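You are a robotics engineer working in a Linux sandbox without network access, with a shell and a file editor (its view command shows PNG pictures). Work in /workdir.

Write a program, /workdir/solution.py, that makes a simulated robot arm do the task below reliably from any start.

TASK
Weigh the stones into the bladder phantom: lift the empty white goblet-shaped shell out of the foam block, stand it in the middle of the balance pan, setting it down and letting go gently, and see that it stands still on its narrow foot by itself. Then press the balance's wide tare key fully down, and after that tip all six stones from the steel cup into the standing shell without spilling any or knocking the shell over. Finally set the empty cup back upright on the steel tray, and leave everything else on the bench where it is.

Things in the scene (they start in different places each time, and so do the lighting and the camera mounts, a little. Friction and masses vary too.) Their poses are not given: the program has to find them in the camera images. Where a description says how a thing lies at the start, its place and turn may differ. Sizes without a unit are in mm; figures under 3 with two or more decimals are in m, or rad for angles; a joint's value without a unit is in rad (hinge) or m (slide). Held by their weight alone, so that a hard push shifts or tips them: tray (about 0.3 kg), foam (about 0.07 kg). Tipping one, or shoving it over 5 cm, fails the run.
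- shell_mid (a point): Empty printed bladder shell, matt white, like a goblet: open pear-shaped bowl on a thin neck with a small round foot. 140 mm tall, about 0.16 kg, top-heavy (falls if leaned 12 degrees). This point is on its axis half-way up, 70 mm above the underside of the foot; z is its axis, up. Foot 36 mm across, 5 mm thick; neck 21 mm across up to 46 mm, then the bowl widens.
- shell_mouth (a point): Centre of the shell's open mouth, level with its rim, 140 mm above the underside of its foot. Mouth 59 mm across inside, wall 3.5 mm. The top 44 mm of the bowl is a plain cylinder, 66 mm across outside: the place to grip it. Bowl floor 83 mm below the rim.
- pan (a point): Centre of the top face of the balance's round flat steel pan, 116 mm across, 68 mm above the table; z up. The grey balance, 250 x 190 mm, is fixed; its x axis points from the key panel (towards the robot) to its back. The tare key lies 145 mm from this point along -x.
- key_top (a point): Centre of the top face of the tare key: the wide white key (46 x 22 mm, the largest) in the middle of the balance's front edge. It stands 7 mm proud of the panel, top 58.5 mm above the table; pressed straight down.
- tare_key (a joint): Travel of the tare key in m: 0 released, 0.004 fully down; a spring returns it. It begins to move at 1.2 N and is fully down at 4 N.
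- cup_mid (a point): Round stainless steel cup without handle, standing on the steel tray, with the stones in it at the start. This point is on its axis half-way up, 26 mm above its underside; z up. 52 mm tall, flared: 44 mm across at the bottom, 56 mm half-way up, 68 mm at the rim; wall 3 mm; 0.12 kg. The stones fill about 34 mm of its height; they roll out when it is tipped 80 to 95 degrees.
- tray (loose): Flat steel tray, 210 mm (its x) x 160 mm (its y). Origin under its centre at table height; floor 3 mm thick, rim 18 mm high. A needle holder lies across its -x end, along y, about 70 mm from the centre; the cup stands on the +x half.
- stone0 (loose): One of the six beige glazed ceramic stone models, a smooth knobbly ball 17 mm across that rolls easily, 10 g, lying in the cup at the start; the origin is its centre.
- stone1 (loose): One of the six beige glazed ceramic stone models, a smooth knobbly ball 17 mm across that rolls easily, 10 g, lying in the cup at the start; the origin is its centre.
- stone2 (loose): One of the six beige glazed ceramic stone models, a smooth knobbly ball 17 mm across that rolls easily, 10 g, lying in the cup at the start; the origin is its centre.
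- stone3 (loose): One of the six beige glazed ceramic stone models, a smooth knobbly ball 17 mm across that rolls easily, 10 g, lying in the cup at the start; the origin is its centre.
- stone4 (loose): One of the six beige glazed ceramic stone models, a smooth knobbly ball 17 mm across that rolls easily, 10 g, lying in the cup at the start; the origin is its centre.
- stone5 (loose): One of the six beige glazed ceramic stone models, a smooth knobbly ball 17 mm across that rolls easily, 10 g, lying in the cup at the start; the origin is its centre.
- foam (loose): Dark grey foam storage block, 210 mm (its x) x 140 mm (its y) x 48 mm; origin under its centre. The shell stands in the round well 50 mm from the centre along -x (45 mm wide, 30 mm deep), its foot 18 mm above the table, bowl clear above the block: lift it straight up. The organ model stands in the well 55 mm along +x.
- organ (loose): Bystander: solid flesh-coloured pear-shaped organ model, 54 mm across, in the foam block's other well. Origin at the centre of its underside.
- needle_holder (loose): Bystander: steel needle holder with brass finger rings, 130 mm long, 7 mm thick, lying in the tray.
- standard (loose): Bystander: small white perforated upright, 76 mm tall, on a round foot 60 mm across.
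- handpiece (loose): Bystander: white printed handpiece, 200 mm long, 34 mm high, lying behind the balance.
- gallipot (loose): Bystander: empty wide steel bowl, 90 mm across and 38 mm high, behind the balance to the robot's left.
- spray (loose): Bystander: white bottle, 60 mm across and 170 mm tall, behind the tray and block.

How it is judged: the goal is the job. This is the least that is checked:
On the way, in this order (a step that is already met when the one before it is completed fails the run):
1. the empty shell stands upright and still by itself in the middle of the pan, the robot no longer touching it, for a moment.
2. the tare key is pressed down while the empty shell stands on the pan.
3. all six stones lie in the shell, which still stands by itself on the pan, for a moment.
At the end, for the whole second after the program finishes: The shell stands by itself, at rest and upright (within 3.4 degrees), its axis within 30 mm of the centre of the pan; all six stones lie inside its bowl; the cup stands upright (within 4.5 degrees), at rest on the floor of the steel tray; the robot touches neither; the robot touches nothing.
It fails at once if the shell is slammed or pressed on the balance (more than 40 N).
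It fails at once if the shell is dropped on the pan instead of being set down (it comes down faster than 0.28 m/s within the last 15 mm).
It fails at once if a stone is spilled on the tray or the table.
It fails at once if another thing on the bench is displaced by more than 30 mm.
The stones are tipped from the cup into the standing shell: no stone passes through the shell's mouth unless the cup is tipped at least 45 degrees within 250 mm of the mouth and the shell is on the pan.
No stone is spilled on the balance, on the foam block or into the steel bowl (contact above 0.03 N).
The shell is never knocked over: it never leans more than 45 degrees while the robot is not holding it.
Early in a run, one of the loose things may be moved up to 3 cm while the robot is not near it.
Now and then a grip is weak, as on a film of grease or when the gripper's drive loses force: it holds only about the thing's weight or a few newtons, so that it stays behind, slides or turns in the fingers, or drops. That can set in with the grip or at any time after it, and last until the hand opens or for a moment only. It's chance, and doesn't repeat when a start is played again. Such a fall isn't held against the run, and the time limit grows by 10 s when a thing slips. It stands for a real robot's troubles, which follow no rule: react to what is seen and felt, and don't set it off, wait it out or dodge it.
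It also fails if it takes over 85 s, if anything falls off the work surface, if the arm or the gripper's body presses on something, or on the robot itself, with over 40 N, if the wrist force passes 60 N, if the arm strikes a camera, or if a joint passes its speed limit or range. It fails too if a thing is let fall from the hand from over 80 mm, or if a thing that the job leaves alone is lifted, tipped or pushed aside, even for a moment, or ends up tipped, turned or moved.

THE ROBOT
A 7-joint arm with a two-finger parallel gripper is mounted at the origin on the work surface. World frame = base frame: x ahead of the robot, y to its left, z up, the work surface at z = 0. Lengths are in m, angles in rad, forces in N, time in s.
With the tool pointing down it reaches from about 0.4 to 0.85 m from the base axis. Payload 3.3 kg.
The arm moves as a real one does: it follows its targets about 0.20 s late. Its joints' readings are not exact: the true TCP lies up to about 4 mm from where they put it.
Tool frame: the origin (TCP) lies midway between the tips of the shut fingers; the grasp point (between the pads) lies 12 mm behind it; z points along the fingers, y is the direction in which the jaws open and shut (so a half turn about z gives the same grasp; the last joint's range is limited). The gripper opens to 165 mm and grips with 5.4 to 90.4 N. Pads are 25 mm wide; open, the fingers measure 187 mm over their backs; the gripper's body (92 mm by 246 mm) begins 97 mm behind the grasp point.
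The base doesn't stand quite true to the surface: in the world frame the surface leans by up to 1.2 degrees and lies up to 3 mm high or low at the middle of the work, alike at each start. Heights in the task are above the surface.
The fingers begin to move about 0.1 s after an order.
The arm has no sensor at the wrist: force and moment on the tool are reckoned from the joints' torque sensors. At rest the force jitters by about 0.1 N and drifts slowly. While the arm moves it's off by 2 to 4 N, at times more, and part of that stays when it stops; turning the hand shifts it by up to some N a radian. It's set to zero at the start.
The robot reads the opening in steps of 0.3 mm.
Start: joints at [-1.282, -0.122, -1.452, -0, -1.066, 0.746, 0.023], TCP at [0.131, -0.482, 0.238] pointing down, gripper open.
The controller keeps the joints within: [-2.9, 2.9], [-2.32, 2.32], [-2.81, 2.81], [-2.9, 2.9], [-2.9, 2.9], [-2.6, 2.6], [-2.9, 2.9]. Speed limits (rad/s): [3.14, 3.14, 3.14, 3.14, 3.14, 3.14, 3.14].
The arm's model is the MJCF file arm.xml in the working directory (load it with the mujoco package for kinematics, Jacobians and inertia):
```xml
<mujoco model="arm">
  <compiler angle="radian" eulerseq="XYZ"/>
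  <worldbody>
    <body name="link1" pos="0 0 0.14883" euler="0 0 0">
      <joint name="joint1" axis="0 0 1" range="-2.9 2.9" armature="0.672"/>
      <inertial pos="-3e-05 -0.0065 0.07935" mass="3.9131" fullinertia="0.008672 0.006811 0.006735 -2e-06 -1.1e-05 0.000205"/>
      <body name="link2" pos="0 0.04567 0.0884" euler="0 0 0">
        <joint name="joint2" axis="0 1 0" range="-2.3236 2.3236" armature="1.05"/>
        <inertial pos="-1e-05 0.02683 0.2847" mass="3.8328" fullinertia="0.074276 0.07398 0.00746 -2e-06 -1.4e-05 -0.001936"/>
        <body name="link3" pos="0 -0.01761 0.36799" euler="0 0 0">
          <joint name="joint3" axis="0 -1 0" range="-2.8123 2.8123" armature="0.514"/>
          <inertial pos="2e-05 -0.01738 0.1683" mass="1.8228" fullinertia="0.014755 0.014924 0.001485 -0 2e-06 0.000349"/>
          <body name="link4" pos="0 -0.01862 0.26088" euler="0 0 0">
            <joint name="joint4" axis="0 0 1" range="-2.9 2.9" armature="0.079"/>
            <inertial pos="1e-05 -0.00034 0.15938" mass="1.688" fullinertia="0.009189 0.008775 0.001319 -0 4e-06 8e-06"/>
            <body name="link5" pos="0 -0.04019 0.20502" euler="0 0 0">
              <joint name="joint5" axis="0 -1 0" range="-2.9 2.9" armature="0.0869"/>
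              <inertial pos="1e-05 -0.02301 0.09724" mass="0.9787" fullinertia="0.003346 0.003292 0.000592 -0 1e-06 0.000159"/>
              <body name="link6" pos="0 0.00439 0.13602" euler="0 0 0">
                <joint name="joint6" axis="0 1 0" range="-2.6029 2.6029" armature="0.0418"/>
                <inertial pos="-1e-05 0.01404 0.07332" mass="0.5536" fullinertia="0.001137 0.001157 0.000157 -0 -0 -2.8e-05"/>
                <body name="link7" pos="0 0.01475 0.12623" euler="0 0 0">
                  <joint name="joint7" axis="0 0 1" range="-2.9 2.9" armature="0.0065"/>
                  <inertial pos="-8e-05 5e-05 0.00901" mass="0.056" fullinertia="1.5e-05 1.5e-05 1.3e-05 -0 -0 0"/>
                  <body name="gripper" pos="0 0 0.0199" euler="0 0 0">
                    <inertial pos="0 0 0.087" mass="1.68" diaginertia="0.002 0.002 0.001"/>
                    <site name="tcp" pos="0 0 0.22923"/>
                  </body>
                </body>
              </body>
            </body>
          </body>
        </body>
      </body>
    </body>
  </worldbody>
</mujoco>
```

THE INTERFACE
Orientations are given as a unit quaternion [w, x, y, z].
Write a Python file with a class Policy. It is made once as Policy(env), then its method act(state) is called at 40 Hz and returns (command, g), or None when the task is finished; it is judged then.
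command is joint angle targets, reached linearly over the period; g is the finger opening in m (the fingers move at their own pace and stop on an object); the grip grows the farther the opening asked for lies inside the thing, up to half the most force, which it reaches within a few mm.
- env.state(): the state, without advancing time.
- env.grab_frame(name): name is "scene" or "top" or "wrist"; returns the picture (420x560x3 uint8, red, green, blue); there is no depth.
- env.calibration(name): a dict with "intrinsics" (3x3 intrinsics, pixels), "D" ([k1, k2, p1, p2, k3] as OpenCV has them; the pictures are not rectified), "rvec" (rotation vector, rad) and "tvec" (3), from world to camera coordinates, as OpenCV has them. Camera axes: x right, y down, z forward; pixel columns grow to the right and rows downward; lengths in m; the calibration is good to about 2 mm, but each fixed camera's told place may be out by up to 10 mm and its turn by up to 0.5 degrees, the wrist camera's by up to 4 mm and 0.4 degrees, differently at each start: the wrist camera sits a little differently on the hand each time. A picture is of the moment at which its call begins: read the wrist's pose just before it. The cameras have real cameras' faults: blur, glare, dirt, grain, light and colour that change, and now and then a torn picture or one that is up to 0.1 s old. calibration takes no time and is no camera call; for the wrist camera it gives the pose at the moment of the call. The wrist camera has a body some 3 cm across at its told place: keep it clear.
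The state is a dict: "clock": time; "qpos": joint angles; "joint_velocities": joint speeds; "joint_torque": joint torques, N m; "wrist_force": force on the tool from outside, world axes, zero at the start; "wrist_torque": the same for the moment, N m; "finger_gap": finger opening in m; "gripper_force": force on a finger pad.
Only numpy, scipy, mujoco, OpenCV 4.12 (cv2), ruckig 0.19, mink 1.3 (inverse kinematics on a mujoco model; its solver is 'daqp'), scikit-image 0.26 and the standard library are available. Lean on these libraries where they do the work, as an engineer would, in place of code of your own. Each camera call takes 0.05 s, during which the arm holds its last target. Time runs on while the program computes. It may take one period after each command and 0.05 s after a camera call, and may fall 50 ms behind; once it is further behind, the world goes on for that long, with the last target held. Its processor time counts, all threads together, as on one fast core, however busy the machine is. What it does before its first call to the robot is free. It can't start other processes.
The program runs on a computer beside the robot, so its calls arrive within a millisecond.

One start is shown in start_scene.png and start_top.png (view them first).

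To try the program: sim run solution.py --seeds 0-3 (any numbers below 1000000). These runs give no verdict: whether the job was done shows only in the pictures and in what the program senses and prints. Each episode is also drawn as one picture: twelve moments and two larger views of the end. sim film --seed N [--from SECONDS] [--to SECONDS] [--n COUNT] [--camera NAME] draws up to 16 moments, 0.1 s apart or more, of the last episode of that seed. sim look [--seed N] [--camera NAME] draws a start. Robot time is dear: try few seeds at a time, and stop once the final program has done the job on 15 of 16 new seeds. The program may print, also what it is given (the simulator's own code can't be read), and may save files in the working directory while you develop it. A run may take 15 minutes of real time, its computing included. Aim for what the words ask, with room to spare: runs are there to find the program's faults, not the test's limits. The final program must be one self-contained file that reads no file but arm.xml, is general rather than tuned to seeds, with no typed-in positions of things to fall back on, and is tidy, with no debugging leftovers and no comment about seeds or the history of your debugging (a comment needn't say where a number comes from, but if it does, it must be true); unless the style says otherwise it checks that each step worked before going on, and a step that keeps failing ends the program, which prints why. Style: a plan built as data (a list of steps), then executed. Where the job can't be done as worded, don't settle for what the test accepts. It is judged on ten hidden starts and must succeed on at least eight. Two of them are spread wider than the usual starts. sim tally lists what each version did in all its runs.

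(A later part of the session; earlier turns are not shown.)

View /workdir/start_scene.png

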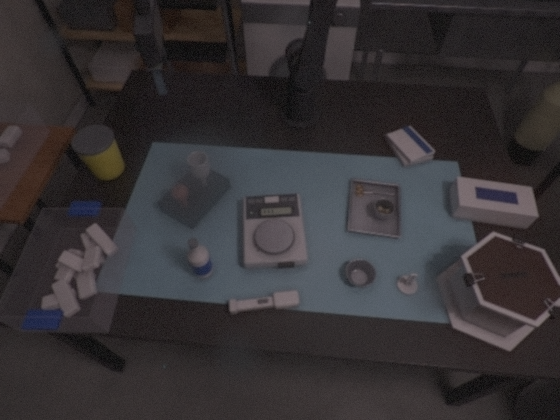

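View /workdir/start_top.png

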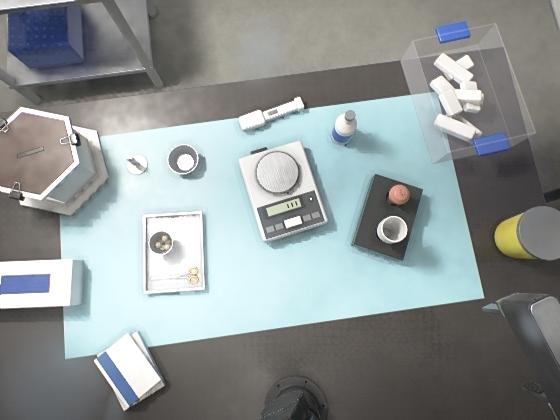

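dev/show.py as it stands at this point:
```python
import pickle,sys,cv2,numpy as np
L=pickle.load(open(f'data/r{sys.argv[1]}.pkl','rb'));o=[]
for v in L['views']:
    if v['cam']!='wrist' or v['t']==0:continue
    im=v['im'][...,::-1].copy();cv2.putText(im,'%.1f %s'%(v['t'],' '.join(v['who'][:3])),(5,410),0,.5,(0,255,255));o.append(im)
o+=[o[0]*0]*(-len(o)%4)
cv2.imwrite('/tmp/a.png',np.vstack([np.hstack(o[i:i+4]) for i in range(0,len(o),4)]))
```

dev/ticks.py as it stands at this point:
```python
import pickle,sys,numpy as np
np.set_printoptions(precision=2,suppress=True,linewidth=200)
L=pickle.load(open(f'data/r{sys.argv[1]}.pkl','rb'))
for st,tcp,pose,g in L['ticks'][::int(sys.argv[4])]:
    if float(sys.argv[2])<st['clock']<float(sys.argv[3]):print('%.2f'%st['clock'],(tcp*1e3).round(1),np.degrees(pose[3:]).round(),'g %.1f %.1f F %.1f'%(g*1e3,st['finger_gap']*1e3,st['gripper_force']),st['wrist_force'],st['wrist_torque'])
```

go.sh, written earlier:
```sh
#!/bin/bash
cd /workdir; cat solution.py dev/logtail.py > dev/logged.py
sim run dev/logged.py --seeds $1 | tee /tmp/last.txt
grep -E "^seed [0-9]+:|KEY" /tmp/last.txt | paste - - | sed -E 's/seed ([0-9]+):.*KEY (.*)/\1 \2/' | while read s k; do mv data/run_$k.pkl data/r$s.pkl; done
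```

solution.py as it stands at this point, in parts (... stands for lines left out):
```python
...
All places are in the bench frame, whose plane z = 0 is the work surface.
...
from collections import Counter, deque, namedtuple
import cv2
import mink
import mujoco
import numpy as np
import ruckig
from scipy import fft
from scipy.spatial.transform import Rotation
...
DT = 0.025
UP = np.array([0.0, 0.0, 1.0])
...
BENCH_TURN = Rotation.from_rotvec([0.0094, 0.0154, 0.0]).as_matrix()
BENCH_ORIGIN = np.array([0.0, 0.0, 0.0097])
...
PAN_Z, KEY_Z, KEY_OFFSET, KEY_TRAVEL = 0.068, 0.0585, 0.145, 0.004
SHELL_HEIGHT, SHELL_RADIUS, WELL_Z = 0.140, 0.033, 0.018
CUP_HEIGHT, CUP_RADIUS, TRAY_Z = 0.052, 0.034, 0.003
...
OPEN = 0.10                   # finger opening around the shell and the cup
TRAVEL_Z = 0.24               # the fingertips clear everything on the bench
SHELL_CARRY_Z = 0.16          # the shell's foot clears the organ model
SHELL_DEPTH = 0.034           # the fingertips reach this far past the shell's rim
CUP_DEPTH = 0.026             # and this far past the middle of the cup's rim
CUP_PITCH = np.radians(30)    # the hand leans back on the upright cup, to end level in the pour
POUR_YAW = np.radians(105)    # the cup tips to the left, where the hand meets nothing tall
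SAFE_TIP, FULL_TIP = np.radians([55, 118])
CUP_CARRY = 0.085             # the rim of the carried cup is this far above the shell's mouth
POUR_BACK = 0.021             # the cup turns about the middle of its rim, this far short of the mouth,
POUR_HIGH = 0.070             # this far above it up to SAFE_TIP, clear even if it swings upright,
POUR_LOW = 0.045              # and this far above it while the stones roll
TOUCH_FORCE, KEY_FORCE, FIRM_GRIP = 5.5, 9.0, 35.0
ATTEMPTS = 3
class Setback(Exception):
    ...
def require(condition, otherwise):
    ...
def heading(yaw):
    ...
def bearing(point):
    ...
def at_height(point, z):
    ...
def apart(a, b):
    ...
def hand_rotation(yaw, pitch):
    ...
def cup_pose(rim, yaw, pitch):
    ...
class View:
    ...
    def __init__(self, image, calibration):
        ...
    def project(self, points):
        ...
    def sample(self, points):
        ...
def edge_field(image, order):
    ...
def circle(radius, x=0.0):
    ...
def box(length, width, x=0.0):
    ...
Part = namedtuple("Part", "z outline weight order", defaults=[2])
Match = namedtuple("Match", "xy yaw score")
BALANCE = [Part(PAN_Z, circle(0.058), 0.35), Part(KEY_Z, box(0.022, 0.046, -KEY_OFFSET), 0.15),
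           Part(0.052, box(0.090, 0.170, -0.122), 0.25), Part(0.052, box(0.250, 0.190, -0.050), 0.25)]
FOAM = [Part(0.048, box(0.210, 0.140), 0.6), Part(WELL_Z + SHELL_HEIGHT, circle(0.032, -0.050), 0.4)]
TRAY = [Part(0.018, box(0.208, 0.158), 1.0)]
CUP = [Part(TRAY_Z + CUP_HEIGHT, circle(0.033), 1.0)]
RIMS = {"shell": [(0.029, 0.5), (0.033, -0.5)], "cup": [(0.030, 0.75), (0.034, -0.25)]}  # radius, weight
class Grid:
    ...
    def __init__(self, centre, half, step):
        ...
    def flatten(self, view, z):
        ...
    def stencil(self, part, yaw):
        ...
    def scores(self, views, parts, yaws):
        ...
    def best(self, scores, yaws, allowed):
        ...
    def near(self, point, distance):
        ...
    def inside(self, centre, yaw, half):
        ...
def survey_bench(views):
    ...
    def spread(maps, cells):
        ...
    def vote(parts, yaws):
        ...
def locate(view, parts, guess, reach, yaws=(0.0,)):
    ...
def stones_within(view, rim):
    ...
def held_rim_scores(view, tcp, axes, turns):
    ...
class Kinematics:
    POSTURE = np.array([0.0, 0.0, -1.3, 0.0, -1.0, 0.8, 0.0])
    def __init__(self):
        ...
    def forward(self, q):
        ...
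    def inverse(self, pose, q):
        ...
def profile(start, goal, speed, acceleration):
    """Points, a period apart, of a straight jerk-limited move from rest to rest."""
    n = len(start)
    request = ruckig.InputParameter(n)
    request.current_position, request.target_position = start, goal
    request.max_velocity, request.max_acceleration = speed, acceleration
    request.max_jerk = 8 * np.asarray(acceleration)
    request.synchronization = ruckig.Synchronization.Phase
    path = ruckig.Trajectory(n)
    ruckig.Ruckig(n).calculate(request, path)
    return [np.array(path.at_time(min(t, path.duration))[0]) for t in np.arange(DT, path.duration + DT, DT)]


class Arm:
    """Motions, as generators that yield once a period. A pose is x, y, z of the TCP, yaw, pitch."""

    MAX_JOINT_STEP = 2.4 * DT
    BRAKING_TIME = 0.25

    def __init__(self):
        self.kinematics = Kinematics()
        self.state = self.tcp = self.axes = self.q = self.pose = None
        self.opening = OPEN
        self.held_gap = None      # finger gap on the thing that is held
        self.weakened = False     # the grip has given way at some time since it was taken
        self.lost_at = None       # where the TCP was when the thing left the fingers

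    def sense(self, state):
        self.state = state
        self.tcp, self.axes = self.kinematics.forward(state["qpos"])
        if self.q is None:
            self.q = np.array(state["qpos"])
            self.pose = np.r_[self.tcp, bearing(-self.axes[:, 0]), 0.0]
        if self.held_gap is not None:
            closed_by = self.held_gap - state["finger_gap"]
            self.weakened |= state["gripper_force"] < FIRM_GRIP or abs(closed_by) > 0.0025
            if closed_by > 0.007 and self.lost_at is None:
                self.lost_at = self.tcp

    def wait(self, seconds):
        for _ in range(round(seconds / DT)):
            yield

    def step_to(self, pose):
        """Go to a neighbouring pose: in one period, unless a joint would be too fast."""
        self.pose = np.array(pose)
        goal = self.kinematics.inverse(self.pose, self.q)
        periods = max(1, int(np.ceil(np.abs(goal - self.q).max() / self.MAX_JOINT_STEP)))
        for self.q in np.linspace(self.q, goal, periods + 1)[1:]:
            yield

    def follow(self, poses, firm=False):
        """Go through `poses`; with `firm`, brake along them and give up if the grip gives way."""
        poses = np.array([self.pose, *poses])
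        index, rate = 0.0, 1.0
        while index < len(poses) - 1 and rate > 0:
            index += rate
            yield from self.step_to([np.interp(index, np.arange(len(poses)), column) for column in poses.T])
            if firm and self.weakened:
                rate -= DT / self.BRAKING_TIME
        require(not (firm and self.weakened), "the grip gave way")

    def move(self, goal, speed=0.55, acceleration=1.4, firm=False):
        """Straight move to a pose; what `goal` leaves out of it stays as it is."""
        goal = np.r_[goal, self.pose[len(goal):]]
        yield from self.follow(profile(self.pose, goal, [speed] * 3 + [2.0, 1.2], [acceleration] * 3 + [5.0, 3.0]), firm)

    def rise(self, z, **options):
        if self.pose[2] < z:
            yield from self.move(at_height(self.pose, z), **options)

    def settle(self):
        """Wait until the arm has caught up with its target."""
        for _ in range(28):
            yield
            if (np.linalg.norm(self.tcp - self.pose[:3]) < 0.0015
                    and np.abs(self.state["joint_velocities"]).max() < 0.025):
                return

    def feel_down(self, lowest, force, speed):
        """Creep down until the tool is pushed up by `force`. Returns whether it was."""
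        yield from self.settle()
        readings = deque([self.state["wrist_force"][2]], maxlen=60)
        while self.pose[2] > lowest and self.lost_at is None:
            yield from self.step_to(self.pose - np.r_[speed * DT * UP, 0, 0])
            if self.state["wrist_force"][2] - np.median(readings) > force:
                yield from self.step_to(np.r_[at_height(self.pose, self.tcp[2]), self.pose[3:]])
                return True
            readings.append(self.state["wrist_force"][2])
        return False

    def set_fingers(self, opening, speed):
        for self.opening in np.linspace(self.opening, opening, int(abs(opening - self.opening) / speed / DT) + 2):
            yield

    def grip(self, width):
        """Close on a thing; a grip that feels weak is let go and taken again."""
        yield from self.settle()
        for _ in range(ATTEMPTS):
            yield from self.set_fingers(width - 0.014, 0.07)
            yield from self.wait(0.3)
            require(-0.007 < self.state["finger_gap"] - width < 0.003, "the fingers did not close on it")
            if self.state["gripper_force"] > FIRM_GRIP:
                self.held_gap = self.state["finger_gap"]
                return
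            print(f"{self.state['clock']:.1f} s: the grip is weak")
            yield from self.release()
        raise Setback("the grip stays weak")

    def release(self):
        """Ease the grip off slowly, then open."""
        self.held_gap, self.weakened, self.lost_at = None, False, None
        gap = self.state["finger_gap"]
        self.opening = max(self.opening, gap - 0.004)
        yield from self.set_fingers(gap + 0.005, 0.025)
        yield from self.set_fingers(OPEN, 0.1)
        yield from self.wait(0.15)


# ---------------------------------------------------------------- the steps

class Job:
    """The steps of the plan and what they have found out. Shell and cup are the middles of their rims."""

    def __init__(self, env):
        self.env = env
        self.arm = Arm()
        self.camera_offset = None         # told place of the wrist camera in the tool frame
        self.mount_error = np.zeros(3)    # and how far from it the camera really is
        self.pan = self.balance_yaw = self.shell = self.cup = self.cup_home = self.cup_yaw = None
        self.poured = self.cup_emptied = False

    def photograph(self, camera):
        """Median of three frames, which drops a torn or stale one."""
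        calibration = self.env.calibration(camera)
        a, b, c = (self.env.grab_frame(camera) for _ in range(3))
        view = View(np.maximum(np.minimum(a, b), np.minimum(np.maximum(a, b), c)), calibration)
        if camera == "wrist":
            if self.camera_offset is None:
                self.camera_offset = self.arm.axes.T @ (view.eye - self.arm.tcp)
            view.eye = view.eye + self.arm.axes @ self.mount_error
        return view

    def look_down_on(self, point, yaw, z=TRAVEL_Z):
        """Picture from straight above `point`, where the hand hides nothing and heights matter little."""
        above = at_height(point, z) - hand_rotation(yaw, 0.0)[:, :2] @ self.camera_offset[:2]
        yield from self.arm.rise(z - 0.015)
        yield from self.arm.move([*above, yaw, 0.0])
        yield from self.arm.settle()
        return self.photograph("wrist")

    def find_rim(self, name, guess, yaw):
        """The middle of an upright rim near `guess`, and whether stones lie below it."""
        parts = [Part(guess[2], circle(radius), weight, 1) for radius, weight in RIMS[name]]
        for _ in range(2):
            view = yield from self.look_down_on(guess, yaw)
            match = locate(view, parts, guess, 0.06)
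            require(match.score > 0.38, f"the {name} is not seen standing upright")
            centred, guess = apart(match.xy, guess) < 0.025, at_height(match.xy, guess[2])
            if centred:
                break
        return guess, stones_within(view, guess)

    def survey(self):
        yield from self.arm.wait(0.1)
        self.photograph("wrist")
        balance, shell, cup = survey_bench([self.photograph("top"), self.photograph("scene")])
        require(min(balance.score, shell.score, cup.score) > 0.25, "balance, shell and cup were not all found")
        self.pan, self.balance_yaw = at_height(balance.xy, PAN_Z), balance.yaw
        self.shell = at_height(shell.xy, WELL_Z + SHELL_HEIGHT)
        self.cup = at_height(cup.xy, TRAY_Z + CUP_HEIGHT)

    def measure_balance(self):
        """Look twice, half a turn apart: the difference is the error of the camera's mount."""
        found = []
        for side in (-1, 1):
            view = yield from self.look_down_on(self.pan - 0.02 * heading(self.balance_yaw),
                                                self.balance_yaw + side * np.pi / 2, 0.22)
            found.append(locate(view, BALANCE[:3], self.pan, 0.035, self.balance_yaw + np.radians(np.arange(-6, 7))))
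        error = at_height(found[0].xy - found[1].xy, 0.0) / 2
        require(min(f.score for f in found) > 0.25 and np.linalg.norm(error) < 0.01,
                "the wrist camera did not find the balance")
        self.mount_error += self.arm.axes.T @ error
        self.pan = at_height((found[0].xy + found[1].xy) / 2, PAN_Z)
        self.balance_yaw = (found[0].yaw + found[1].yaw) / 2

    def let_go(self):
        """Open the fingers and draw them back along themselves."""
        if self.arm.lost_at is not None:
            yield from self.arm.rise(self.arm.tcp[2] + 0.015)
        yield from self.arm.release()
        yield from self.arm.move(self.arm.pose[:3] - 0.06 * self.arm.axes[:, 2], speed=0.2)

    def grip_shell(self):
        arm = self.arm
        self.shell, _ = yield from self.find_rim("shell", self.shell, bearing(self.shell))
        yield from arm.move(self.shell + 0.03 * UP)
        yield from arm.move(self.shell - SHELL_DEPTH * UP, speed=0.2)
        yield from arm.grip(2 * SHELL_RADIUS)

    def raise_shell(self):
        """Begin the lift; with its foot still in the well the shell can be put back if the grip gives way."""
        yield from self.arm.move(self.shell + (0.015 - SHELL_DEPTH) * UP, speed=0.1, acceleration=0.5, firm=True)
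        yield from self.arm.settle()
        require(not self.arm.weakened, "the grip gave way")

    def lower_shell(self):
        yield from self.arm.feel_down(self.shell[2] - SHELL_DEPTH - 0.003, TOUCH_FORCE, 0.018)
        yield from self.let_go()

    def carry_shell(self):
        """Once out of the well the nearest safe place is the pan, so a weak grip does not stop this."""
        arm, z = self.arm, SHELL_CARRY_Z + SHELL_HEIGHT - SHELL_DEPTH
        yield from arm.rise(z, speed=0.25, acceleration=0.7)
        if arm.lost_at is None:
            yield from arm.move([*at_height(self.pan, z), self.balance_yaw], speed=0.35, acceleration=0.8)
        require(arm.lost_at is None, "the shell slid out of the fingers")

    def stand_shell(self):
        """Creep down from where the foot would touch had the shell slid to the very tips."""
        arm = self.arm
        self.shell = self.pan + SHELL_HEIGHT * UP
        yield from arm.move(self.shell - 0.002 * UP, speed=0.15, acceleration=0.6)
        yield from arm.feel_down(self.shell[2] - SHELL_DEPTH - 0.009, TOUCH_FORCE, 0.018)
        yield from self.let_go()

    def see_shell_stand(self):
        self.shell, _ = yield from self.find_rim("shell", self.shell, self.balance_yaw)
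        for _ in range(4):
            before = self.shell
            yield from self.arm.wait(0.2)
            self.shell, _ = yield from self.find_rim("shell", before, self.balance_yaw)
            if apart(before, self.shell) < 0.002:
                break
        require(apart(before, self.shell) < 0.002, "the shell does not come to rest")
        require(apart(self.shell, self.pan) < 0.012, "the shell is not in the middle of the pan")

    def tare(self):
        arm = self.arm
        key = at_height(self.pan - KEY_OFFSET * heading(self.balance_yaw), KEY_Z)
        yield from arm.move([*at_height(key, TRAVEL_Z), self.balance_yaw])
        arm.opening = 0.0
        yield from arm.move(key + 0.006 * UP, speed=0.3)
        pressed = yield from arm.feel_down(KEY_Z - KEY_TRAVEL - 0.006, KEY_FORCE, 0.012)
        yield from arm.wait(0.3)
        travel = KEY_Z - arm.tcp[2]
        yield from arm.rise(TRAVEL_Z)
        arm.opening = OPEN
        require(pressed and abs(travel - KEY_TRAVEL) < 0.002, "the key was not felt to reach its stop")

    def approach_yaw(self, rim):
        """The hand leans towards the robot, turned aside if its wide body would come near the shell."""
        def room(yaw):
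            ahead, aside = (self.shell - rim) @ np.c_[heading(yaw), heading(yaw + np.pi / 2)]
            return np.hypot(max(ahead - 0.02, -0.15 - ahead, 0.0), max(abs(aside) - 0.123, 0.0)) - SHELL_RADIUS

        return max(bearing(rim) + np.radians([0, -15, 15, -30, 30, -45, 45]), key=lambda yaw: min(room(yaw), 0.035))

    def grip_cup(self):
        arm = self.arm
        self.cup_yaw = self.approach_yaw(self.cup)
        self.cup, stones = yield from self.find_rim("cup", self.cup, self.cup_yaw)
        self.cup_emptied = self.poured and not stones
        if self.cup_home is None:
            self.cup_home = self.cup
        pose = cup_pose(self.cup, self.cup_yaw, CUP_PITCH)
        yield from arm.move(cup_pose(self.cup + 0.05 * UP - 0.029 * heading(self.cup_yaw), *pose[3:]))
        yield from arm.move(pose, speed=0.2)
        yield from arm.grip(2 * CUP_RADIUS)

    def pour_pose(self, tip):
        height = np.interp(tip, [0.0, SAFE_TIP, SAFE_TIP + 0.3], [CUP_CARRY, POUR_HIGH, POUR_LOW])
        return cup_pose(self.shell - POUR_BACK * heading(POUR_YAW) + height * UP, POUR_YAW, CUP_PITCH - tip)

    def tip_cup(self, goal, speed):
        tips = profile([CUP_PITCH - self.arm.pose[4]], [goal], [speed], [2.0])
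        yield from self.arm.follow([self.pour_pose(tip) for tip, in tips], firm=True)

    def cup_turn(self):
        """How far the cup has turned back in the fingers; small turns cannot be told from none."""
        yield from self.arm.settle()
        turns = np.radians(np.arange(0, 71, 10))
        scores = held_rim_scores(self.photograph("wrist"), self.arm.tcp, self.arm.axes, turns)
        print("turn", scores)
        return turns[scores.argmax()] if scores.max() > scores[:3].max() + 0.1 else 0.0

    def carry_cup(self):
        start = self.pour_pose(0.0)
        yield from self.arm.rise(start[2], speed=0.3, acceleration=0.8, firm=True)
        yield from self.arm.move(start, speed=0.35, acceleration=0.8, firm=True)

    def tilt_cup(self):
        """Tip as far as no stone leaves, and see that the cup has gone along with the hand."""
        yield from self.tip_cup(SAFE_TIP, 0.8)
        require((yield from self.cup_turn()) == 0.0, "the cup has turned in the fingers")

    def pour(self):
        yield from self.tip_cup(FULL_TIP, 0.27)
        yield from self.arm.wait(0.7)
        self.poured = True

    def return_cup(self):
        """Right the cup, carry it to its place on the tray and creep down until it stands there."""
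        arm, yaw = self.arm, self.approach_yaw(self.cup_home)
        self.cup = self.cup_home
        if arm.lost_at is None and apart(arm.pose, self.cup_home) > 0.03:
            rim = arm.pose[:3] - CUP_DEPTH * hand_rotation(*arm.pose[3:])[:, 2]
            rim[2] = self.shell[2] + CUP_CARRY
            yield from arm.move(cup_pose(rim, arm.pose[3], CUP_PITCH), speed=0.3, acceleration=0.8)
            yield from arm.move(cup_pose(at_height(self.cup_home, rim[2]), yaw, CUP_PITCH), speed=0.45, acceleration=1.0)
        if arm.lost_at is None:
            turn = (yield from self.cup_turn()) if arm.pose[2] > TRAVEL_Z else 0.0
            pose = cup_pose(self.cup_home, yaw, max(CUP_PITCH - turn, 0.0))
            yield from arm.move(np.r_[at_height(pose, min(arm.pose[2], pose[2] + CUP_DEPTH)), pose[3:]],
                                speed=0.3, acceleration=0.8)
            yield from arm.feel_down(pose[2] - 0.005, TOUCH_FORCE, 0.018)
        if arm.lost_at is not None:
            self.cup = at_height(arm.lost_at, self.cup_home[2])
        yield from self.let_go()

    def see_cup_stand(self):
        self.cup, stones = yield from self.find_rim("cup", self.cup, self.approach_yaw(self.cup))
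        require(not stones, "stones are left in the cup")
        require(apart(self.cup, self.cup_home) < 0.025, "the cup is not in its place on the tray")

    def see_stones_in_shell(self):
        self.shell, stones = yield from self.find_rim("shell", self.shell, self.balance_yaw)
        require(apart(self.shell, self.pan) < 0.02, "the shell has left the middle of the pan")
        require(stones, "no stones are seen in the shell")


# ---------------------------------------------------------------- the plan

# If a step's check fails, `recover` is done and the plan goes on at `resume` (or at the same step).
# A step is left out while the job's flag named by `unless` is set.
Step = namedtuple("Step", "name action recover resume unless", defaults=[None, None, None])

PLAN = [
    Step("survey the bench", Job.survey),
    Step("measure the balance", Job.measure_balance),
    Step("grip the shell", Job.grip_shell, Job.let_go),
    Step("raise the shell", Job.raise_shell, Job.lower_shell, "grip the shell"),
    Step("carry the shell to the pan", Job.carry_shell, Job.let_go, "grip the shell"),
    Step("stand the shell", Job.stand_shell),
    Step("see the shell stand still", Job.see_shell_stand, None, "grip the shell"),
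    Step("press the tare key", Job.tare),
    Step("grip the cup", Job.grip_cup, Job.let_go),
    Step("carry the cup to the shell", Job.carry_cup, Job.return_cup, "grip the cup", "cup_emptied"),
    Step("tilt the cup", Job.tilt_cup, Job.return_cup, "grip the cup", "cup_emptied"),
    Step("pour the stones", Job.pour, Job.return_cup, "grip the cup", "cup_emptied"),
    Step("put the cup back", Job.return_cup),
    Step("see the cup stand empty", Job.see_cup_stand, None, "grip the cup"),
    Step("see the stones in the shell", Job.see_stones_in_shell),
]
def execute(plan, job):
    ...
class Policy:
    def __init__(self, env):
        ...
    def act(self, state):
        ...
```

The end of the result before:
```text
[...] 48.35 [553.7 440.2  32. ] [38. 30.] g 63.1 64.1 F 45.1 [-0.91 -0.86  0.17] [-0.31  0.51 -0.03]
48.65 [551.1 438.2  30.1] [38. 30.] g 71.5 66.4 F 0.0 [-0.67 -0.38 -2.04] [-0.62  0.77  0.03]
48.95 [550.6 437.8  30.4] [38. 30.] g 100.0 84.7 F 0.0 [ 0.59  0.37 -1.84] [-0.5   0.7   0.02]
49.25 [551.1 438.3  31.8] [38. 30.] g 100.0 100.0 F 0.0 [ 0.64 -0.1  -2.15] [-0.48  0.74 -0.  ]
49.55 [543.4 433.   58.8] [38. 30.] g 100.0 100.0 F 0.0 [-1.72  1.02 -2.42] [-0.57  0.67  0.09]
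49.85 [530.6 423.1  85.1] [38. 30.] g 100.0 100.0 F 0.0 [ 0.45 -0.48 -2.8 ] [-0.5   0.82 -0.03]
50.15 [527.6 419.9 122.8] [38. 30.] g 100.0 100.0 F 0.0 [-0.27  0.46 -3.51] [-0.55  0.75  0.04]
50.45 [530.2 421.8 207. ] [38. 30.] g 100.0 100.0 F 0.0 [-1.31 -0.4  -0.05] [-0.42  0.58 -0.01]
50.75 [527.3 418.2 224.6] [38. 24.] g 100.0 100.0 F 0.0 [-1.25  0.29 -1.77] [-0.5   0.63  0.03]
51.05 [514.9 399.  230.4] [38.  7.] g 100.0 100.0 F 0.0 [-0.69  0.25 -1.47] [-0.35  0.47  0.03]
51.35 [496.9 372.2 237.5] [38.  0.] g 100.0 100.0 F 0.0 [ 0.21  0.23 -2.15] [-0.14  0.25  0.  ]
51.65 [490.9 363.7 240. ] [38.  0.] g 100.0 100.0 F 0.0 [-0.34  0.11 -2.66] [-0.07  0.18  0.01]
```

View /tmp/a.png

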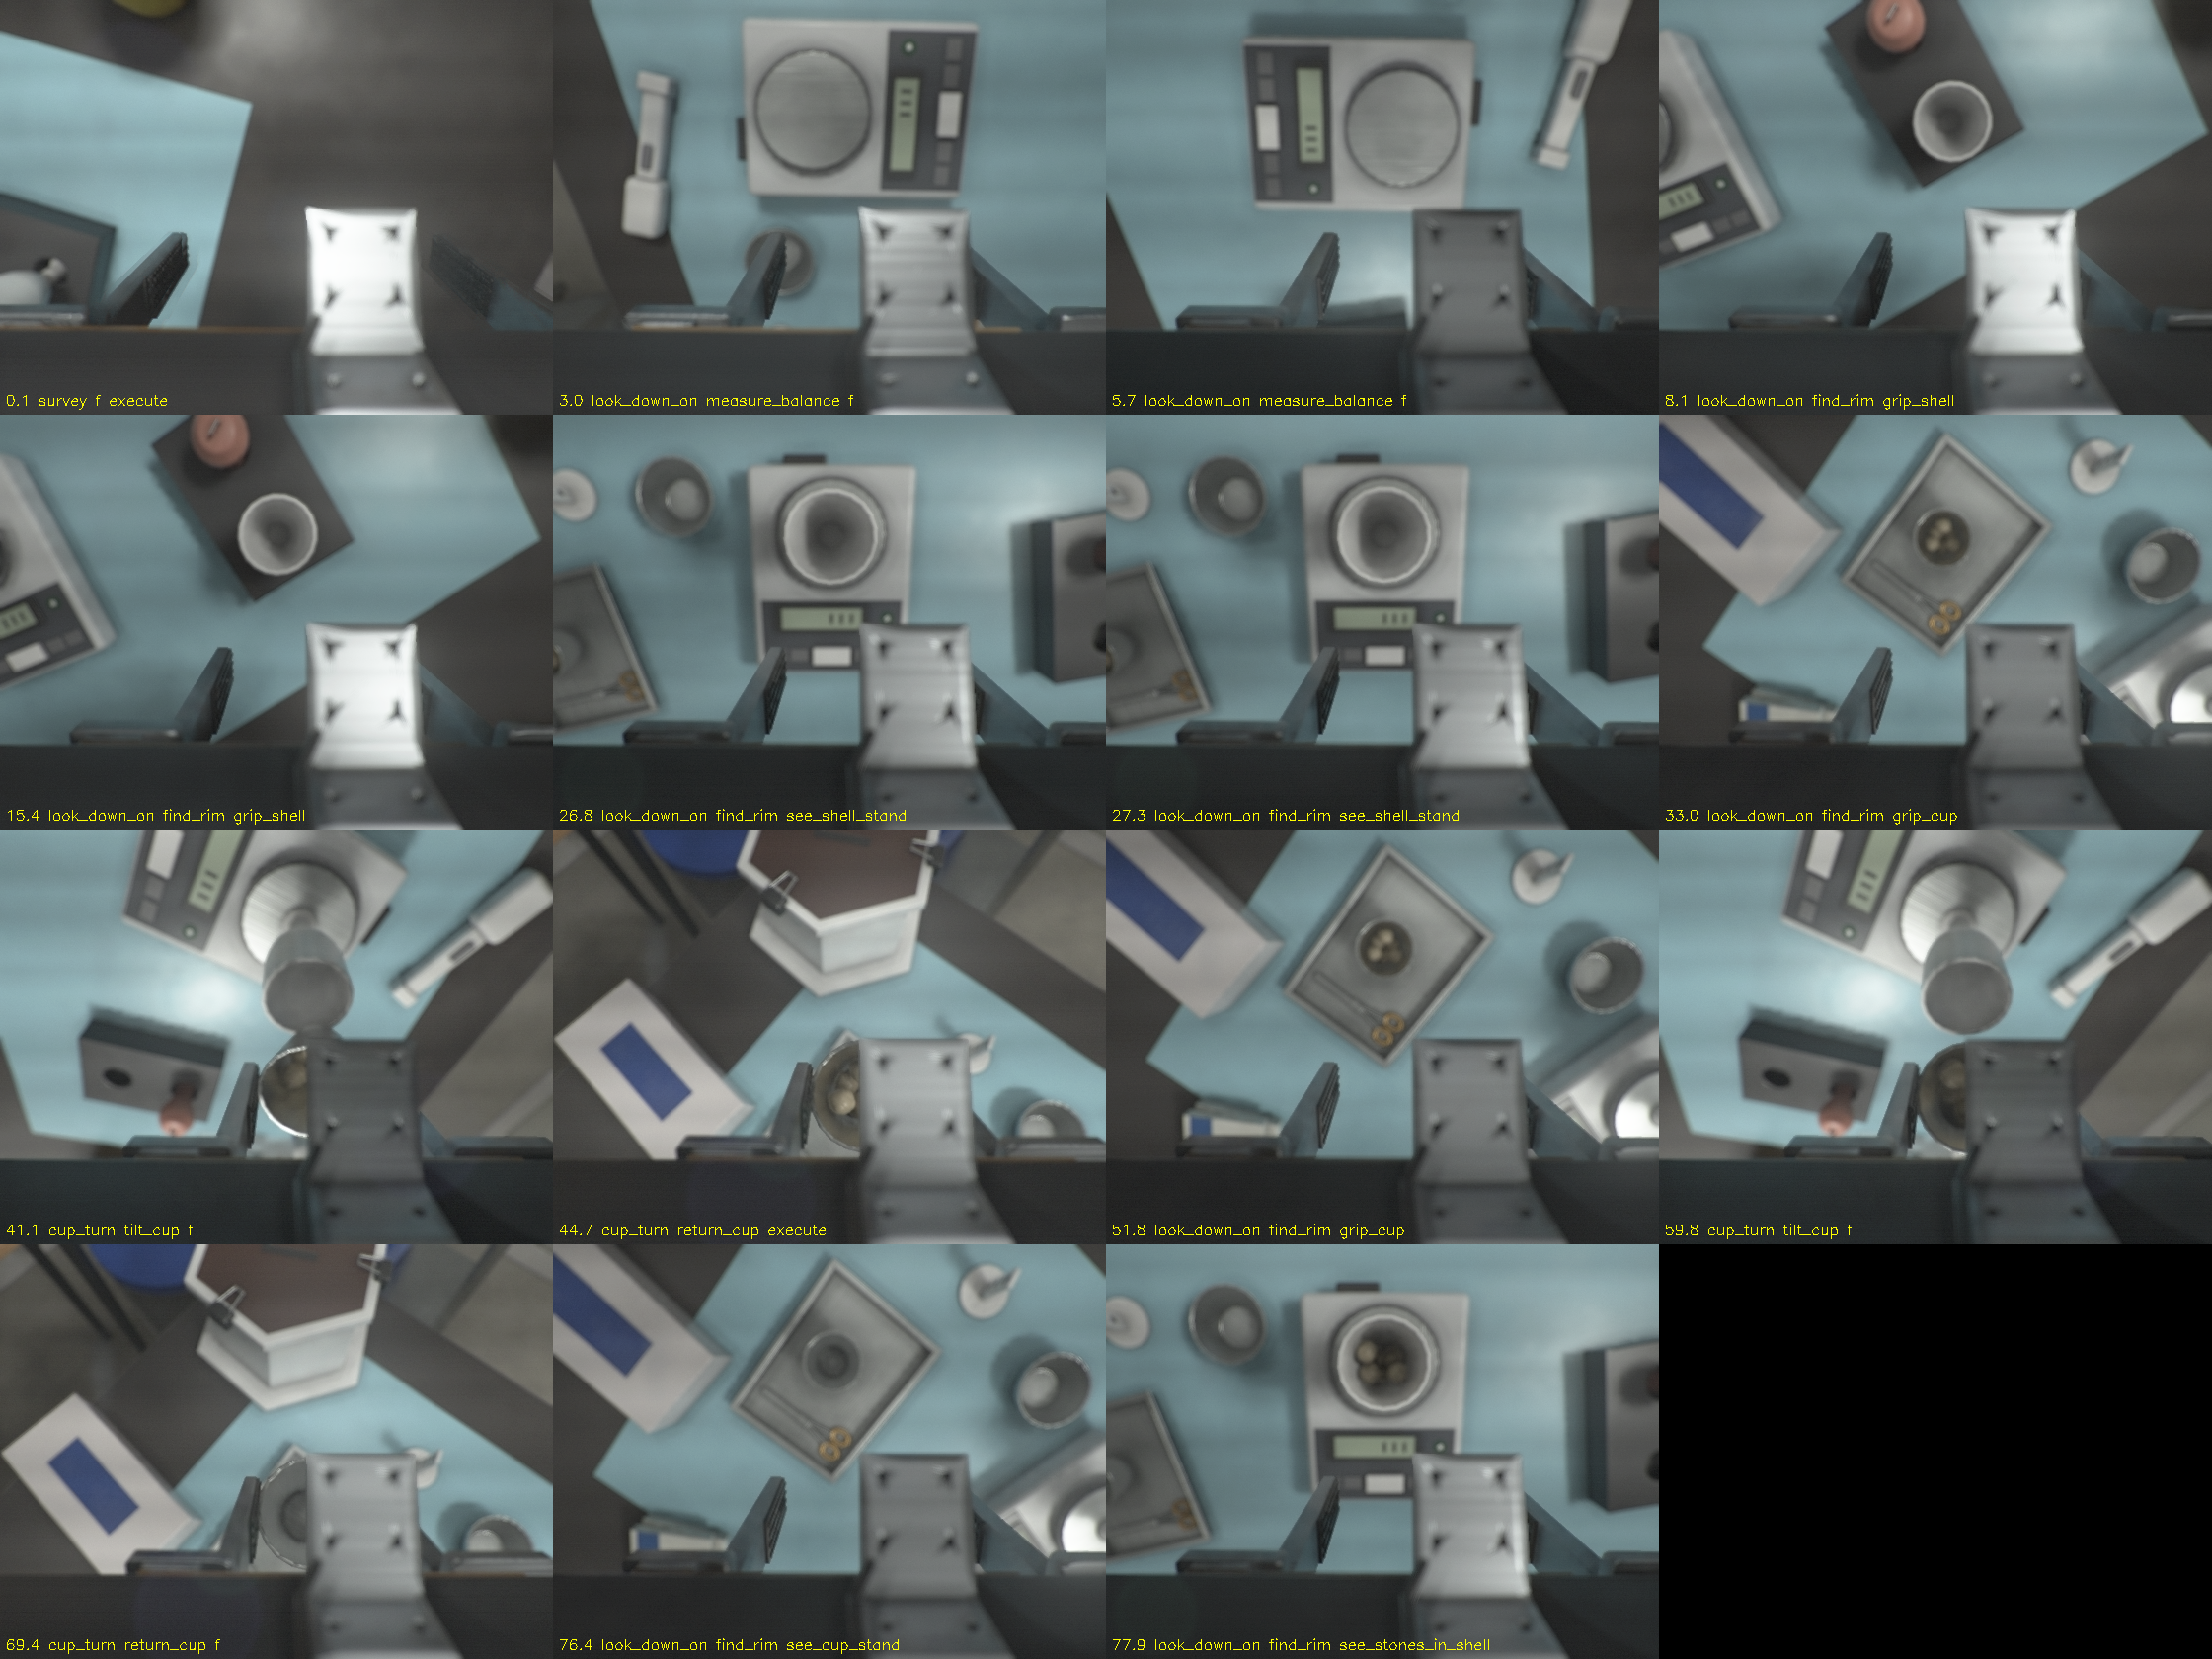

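```bash
cd /workdir; python - <<'E'
s=open('solution.py').read()
def rep(a,b):
    global s
    assert s.count(a)==1,a
    s=s.replace(a,b)
a=s.index('    def feel_down');b=s.index('    def set_fingers')
s=s[:a]+'''    def feel_down(self, lowest, force, speed):
        """Creep down, to `lowest` at most, until the tool is pushed up by `force`. Returns whether it was."""
        yield from self.settle()
        readings = deque([self.state["wrist_force"][2]], maxlen=60)
        touched = False
        while not touched and self.lost_at is None and lowest < self.tcp[2] < self.pose[2] + 0.010:
            yield from self.step_to(self.pose - np.r_[speed * DT * UP, 0, 0])
            touched = self.state["wrist_force"][2] - np.median(readings) > force
            readings.append(self.state["wrist_force"][2])
        yield from self.step_to(np.r_[at_height(self.pose, self.tcp[2]), self.pose[3:]])
        return touched

'''+s[b:]
rep("SHELL_DEPTH - 0.009, TOUCH","SHELL_DEPTH - 0.006, TOUCH")
rep("KEY_TRAVEL - 0.006, KEY","KEY_TRAVEL - 0.004, KEY")
rep("pose[2] - 0.005, TOUCH","pose[2] - 0.003, TOUCH")
rep("scores[:3].max() + 0.1 else","scores[:3].max() + 0.07 else")
open('solution.py','w').write(s)
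E
cat > dev/injB.py <<'E'
_I={'t':None}
def _inject(p,st,r):
    a=p.job.arm;S=_LOG['steps']
    if not S:return r
    if len(S)==4 and S[-1][0]=='raise the shell' and st['clock']<S[-1][1]+.6 and a.held_gap: return r[0],.068
    if S[-1][0]=='pour the stones' and _I['t'] is None and CUP_PITCH-a.pose[4]>np.radians(62):_I['t']=st['clock']
    if _I['t'] and st['clock']<_I['t']+.6: return r[0],a.held_gap+.0012
    return r
E
dev/go.sh 20 dev/injB.py | grep -vE "drawn|KEY|printed"; python dev/show.py 20; python dev/ticks.py 20 41 44 4
```

View /tmp/a.png

```text
seed 20: ran (59.25 s, 0.65 s of it while the program computed)
  peaks (forces smoothed over 0.04 s; joint_speed as a share of its limit): {'wrist_N': 12.78, 'joint_speed': 0.69}
    11.2 s, raise the shell: the grip gave way
    turn [0.43 0.43 0.4  0.38 0.36 0.24 0.14 0.13]
    41.9 s, pour the stones: the grip gave way
    turn [0.35 0.36 0.41 0.45 0.46 0.36 0.33 0.25]
    52.6 s, grip the cup: the cup is not seen standing upright
    54.6 s, grip the cup: the cup is not seen standing upright
    56.7 s, grip the cup: the cup is not seen standing upright
    Stopped: 'grip the cup' has failed 3 times, last because the cup is not seen standing upright.
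    0.0 0.1 5.6 10.8 13.4 17.5 18.3 20.9 25.4 27.1 31.4 35.8 38.8 40.8 50.5 53.8 55.8
    0.58/10 | 0.59/8 | 0.72/6 | touch True 129.3 | 0.72/1 | touch True 173.9 | 0.54/2 | 0.51/1 | touch True 54.2 | 0.63/9 | touch False 28.7 | 0.32/14 | 0.32/13 | 0.31/13
1 run
41.10 [607.7 -35.6 254.5] [105. -26.] g 54.0 64.7 F 44.5 [ 1.45 -7.48  1.79] [0.34 0.49 0.76]
41.20 [607.8 -36.  254.3] [105. -27.] g 54.0 64.7 F 44.5 [ 1.53 -7.55  1.9 ] [0.33 0.47 0.77]
41.30 [607.8 -37.2 253.4] [105. -29.] g 54.0 64.7 F 44.5 [ 1.89 -7.6   1.05] [0.35 0.37 0.81]
41.40 [607.7 -38.6 251.7] [105. -30.] g 54.0 64.7 F 44.5 [ 1.71 -7.63  0.71] [0.35 0.39 0.65]
41.50 [607.9 -38.  249.7] [105. -32.] g 54.0 64.7 F 44.5 [ 1.35 -7.52  0.86] [0.42 0.43 0.77]
41.60 [608.4 -36.3 247.9] [105. -33.] g 54.0 64.7 F 44.5 [ 2.35 -7.48  1.4 ] [0.44 0.48 0.77]
41.70 [610.  -35.9 246.4] [105. -35.] g 54.0 65.9 F 10.1 [ 3.15 -7.12  0.25] [0.49 0.21 0.85]
41.80 [609.3 -37.1 245.3] [105. -35.] g 54.0 66.2 F 7.1 [ 2.86 -7.37  0.87] [0.55 0.41 0.77]
41.90 [609.1 -37.6 243.8] [105. -36.] g 54.0 66.2 F 7.0 [ 1.48 -7.4   1.35] [0.6  0.57 0.87]
42.00 [609.1 -38.5 242.8] [105. -35.] g 54.0 66.2 F 6.9 [ 2.02 -7.96  1.61] [0.47 0.48 0.82]
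42.10 [608.9 -38.8 242.2] [105. -33.] g 54.0 66.2 F 6.9 [ 1.5  -6.93 -0.04] [0.66 0.47 0.77]
42.20 [608.4 -39.4 241.2] [105. -30.] g 54.0 66.2 F 6.8 [ 1.51 -8.68  3.48] [0.16 0.33 0.95]
42.30 [607.3 -38.3 239.9] [105. -24.] g 54.0 64.7 F 44.1 [ 1.27 -6.91  1.08] [0.45 0.4  0.81]
42.40 [606.2 -37.  239.7] [105. -18.] g 54.0 64.7 F 44.1 [ 2.92 -5.99  0.62] [0.5  0.3  0.75]
42.50 [604.2 -35.3 241.8] [105. -11.] g 54.0 63.2 F 44.9 [ 1.19 -6.99  0.87] [0.32 0.35 0.79]
42.60 [601.8 -33.5 244.3] [105.  -4.] g 54.0 63.2 F 44.9 [ 1.47 -8.4   0.25] [0.07 0.27 0.89]
42.70 [601.3 -30.6 246.9] [105.   3.] g 54.0 63.2 F 44.9 [ 1.98 -7.14 -0.47] [-0.04  0.06  0.79]
42.80 [601.3 -27.4 249.8] [105.  10.] g 54.0 63.2 F 44.9 [ 3.02 -8.55 -0.43] [-0.29 -0.07  0.91]
42.90 [601.6 -24.2 252.7] [105.  17.] g 54.0 63.2 F 44.9 [ 2.05 -9.95 -0.92] [-0.56 -0.07  1.09]
43.00 [602.  -21.  255.7] [105.  23.] g 54.0 63.2 F 44.9 [ 3.14 -9.37 -2.67] [-0.75 -0.39  1.03]
43.10 [601.4 -20.  258.4] [105.  27.] g 54.0 63.2 F 44.9 [ 2.36 -9.75 -2.43] [-0.9 -0.4  1.1]
43.20 [601.2 -20.4 260.9] [105.  29.] g 54.0 63.2 F 44.9 [  1.59 -11.34  -4.27] [-1.23 -0.56  1.15]
43.30 [601.2 -18.9 263.2] [105.  30.] g 54.0 63.2 F 44.9 [  1.43 -10.12  -2.66] [-1.21 -0.4   1.07]
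43.40 [600.9 -18.2 264.9] [105.  30.] g 54.0 63.2 F 44.9 [  1.73 -11.55  -5.49] [-1.41 -0.7   1.18]
43.50 [600.6 -16.7 266.7] [105.  30.] g 54.0 63.2 F 44.9 [  2.54 -10.19  -4.61] [-1.37 -0.65  1.06]
43.60 [600.6 -14.1 268.7] [103.  30.] g 54.0 63.2 F 44.9 [  1.27 -10.36  -3.81] [-1.34 -0.49  1.12]
43.70 [600.6  -9.5 269.4] [99. 30.] g 54.0 63.2 F 44.9 [  3.11 -11.56  -5.15] [-1.53 -0.75  1.1 ]
43.80 [598.2   1.5 269.3] [94. 30.] g 54.0 63.2 F 44.9 [  3.36 -10.61  -4.67] [-1.53 -0.67  0.93]
43.90 [592.7  21.5 269.5] [87. 30.] g 54.0 63.2 F 44.9 [  3.41 -12.68  -4.7 ] [-1.64 -0.64  1.08]
```

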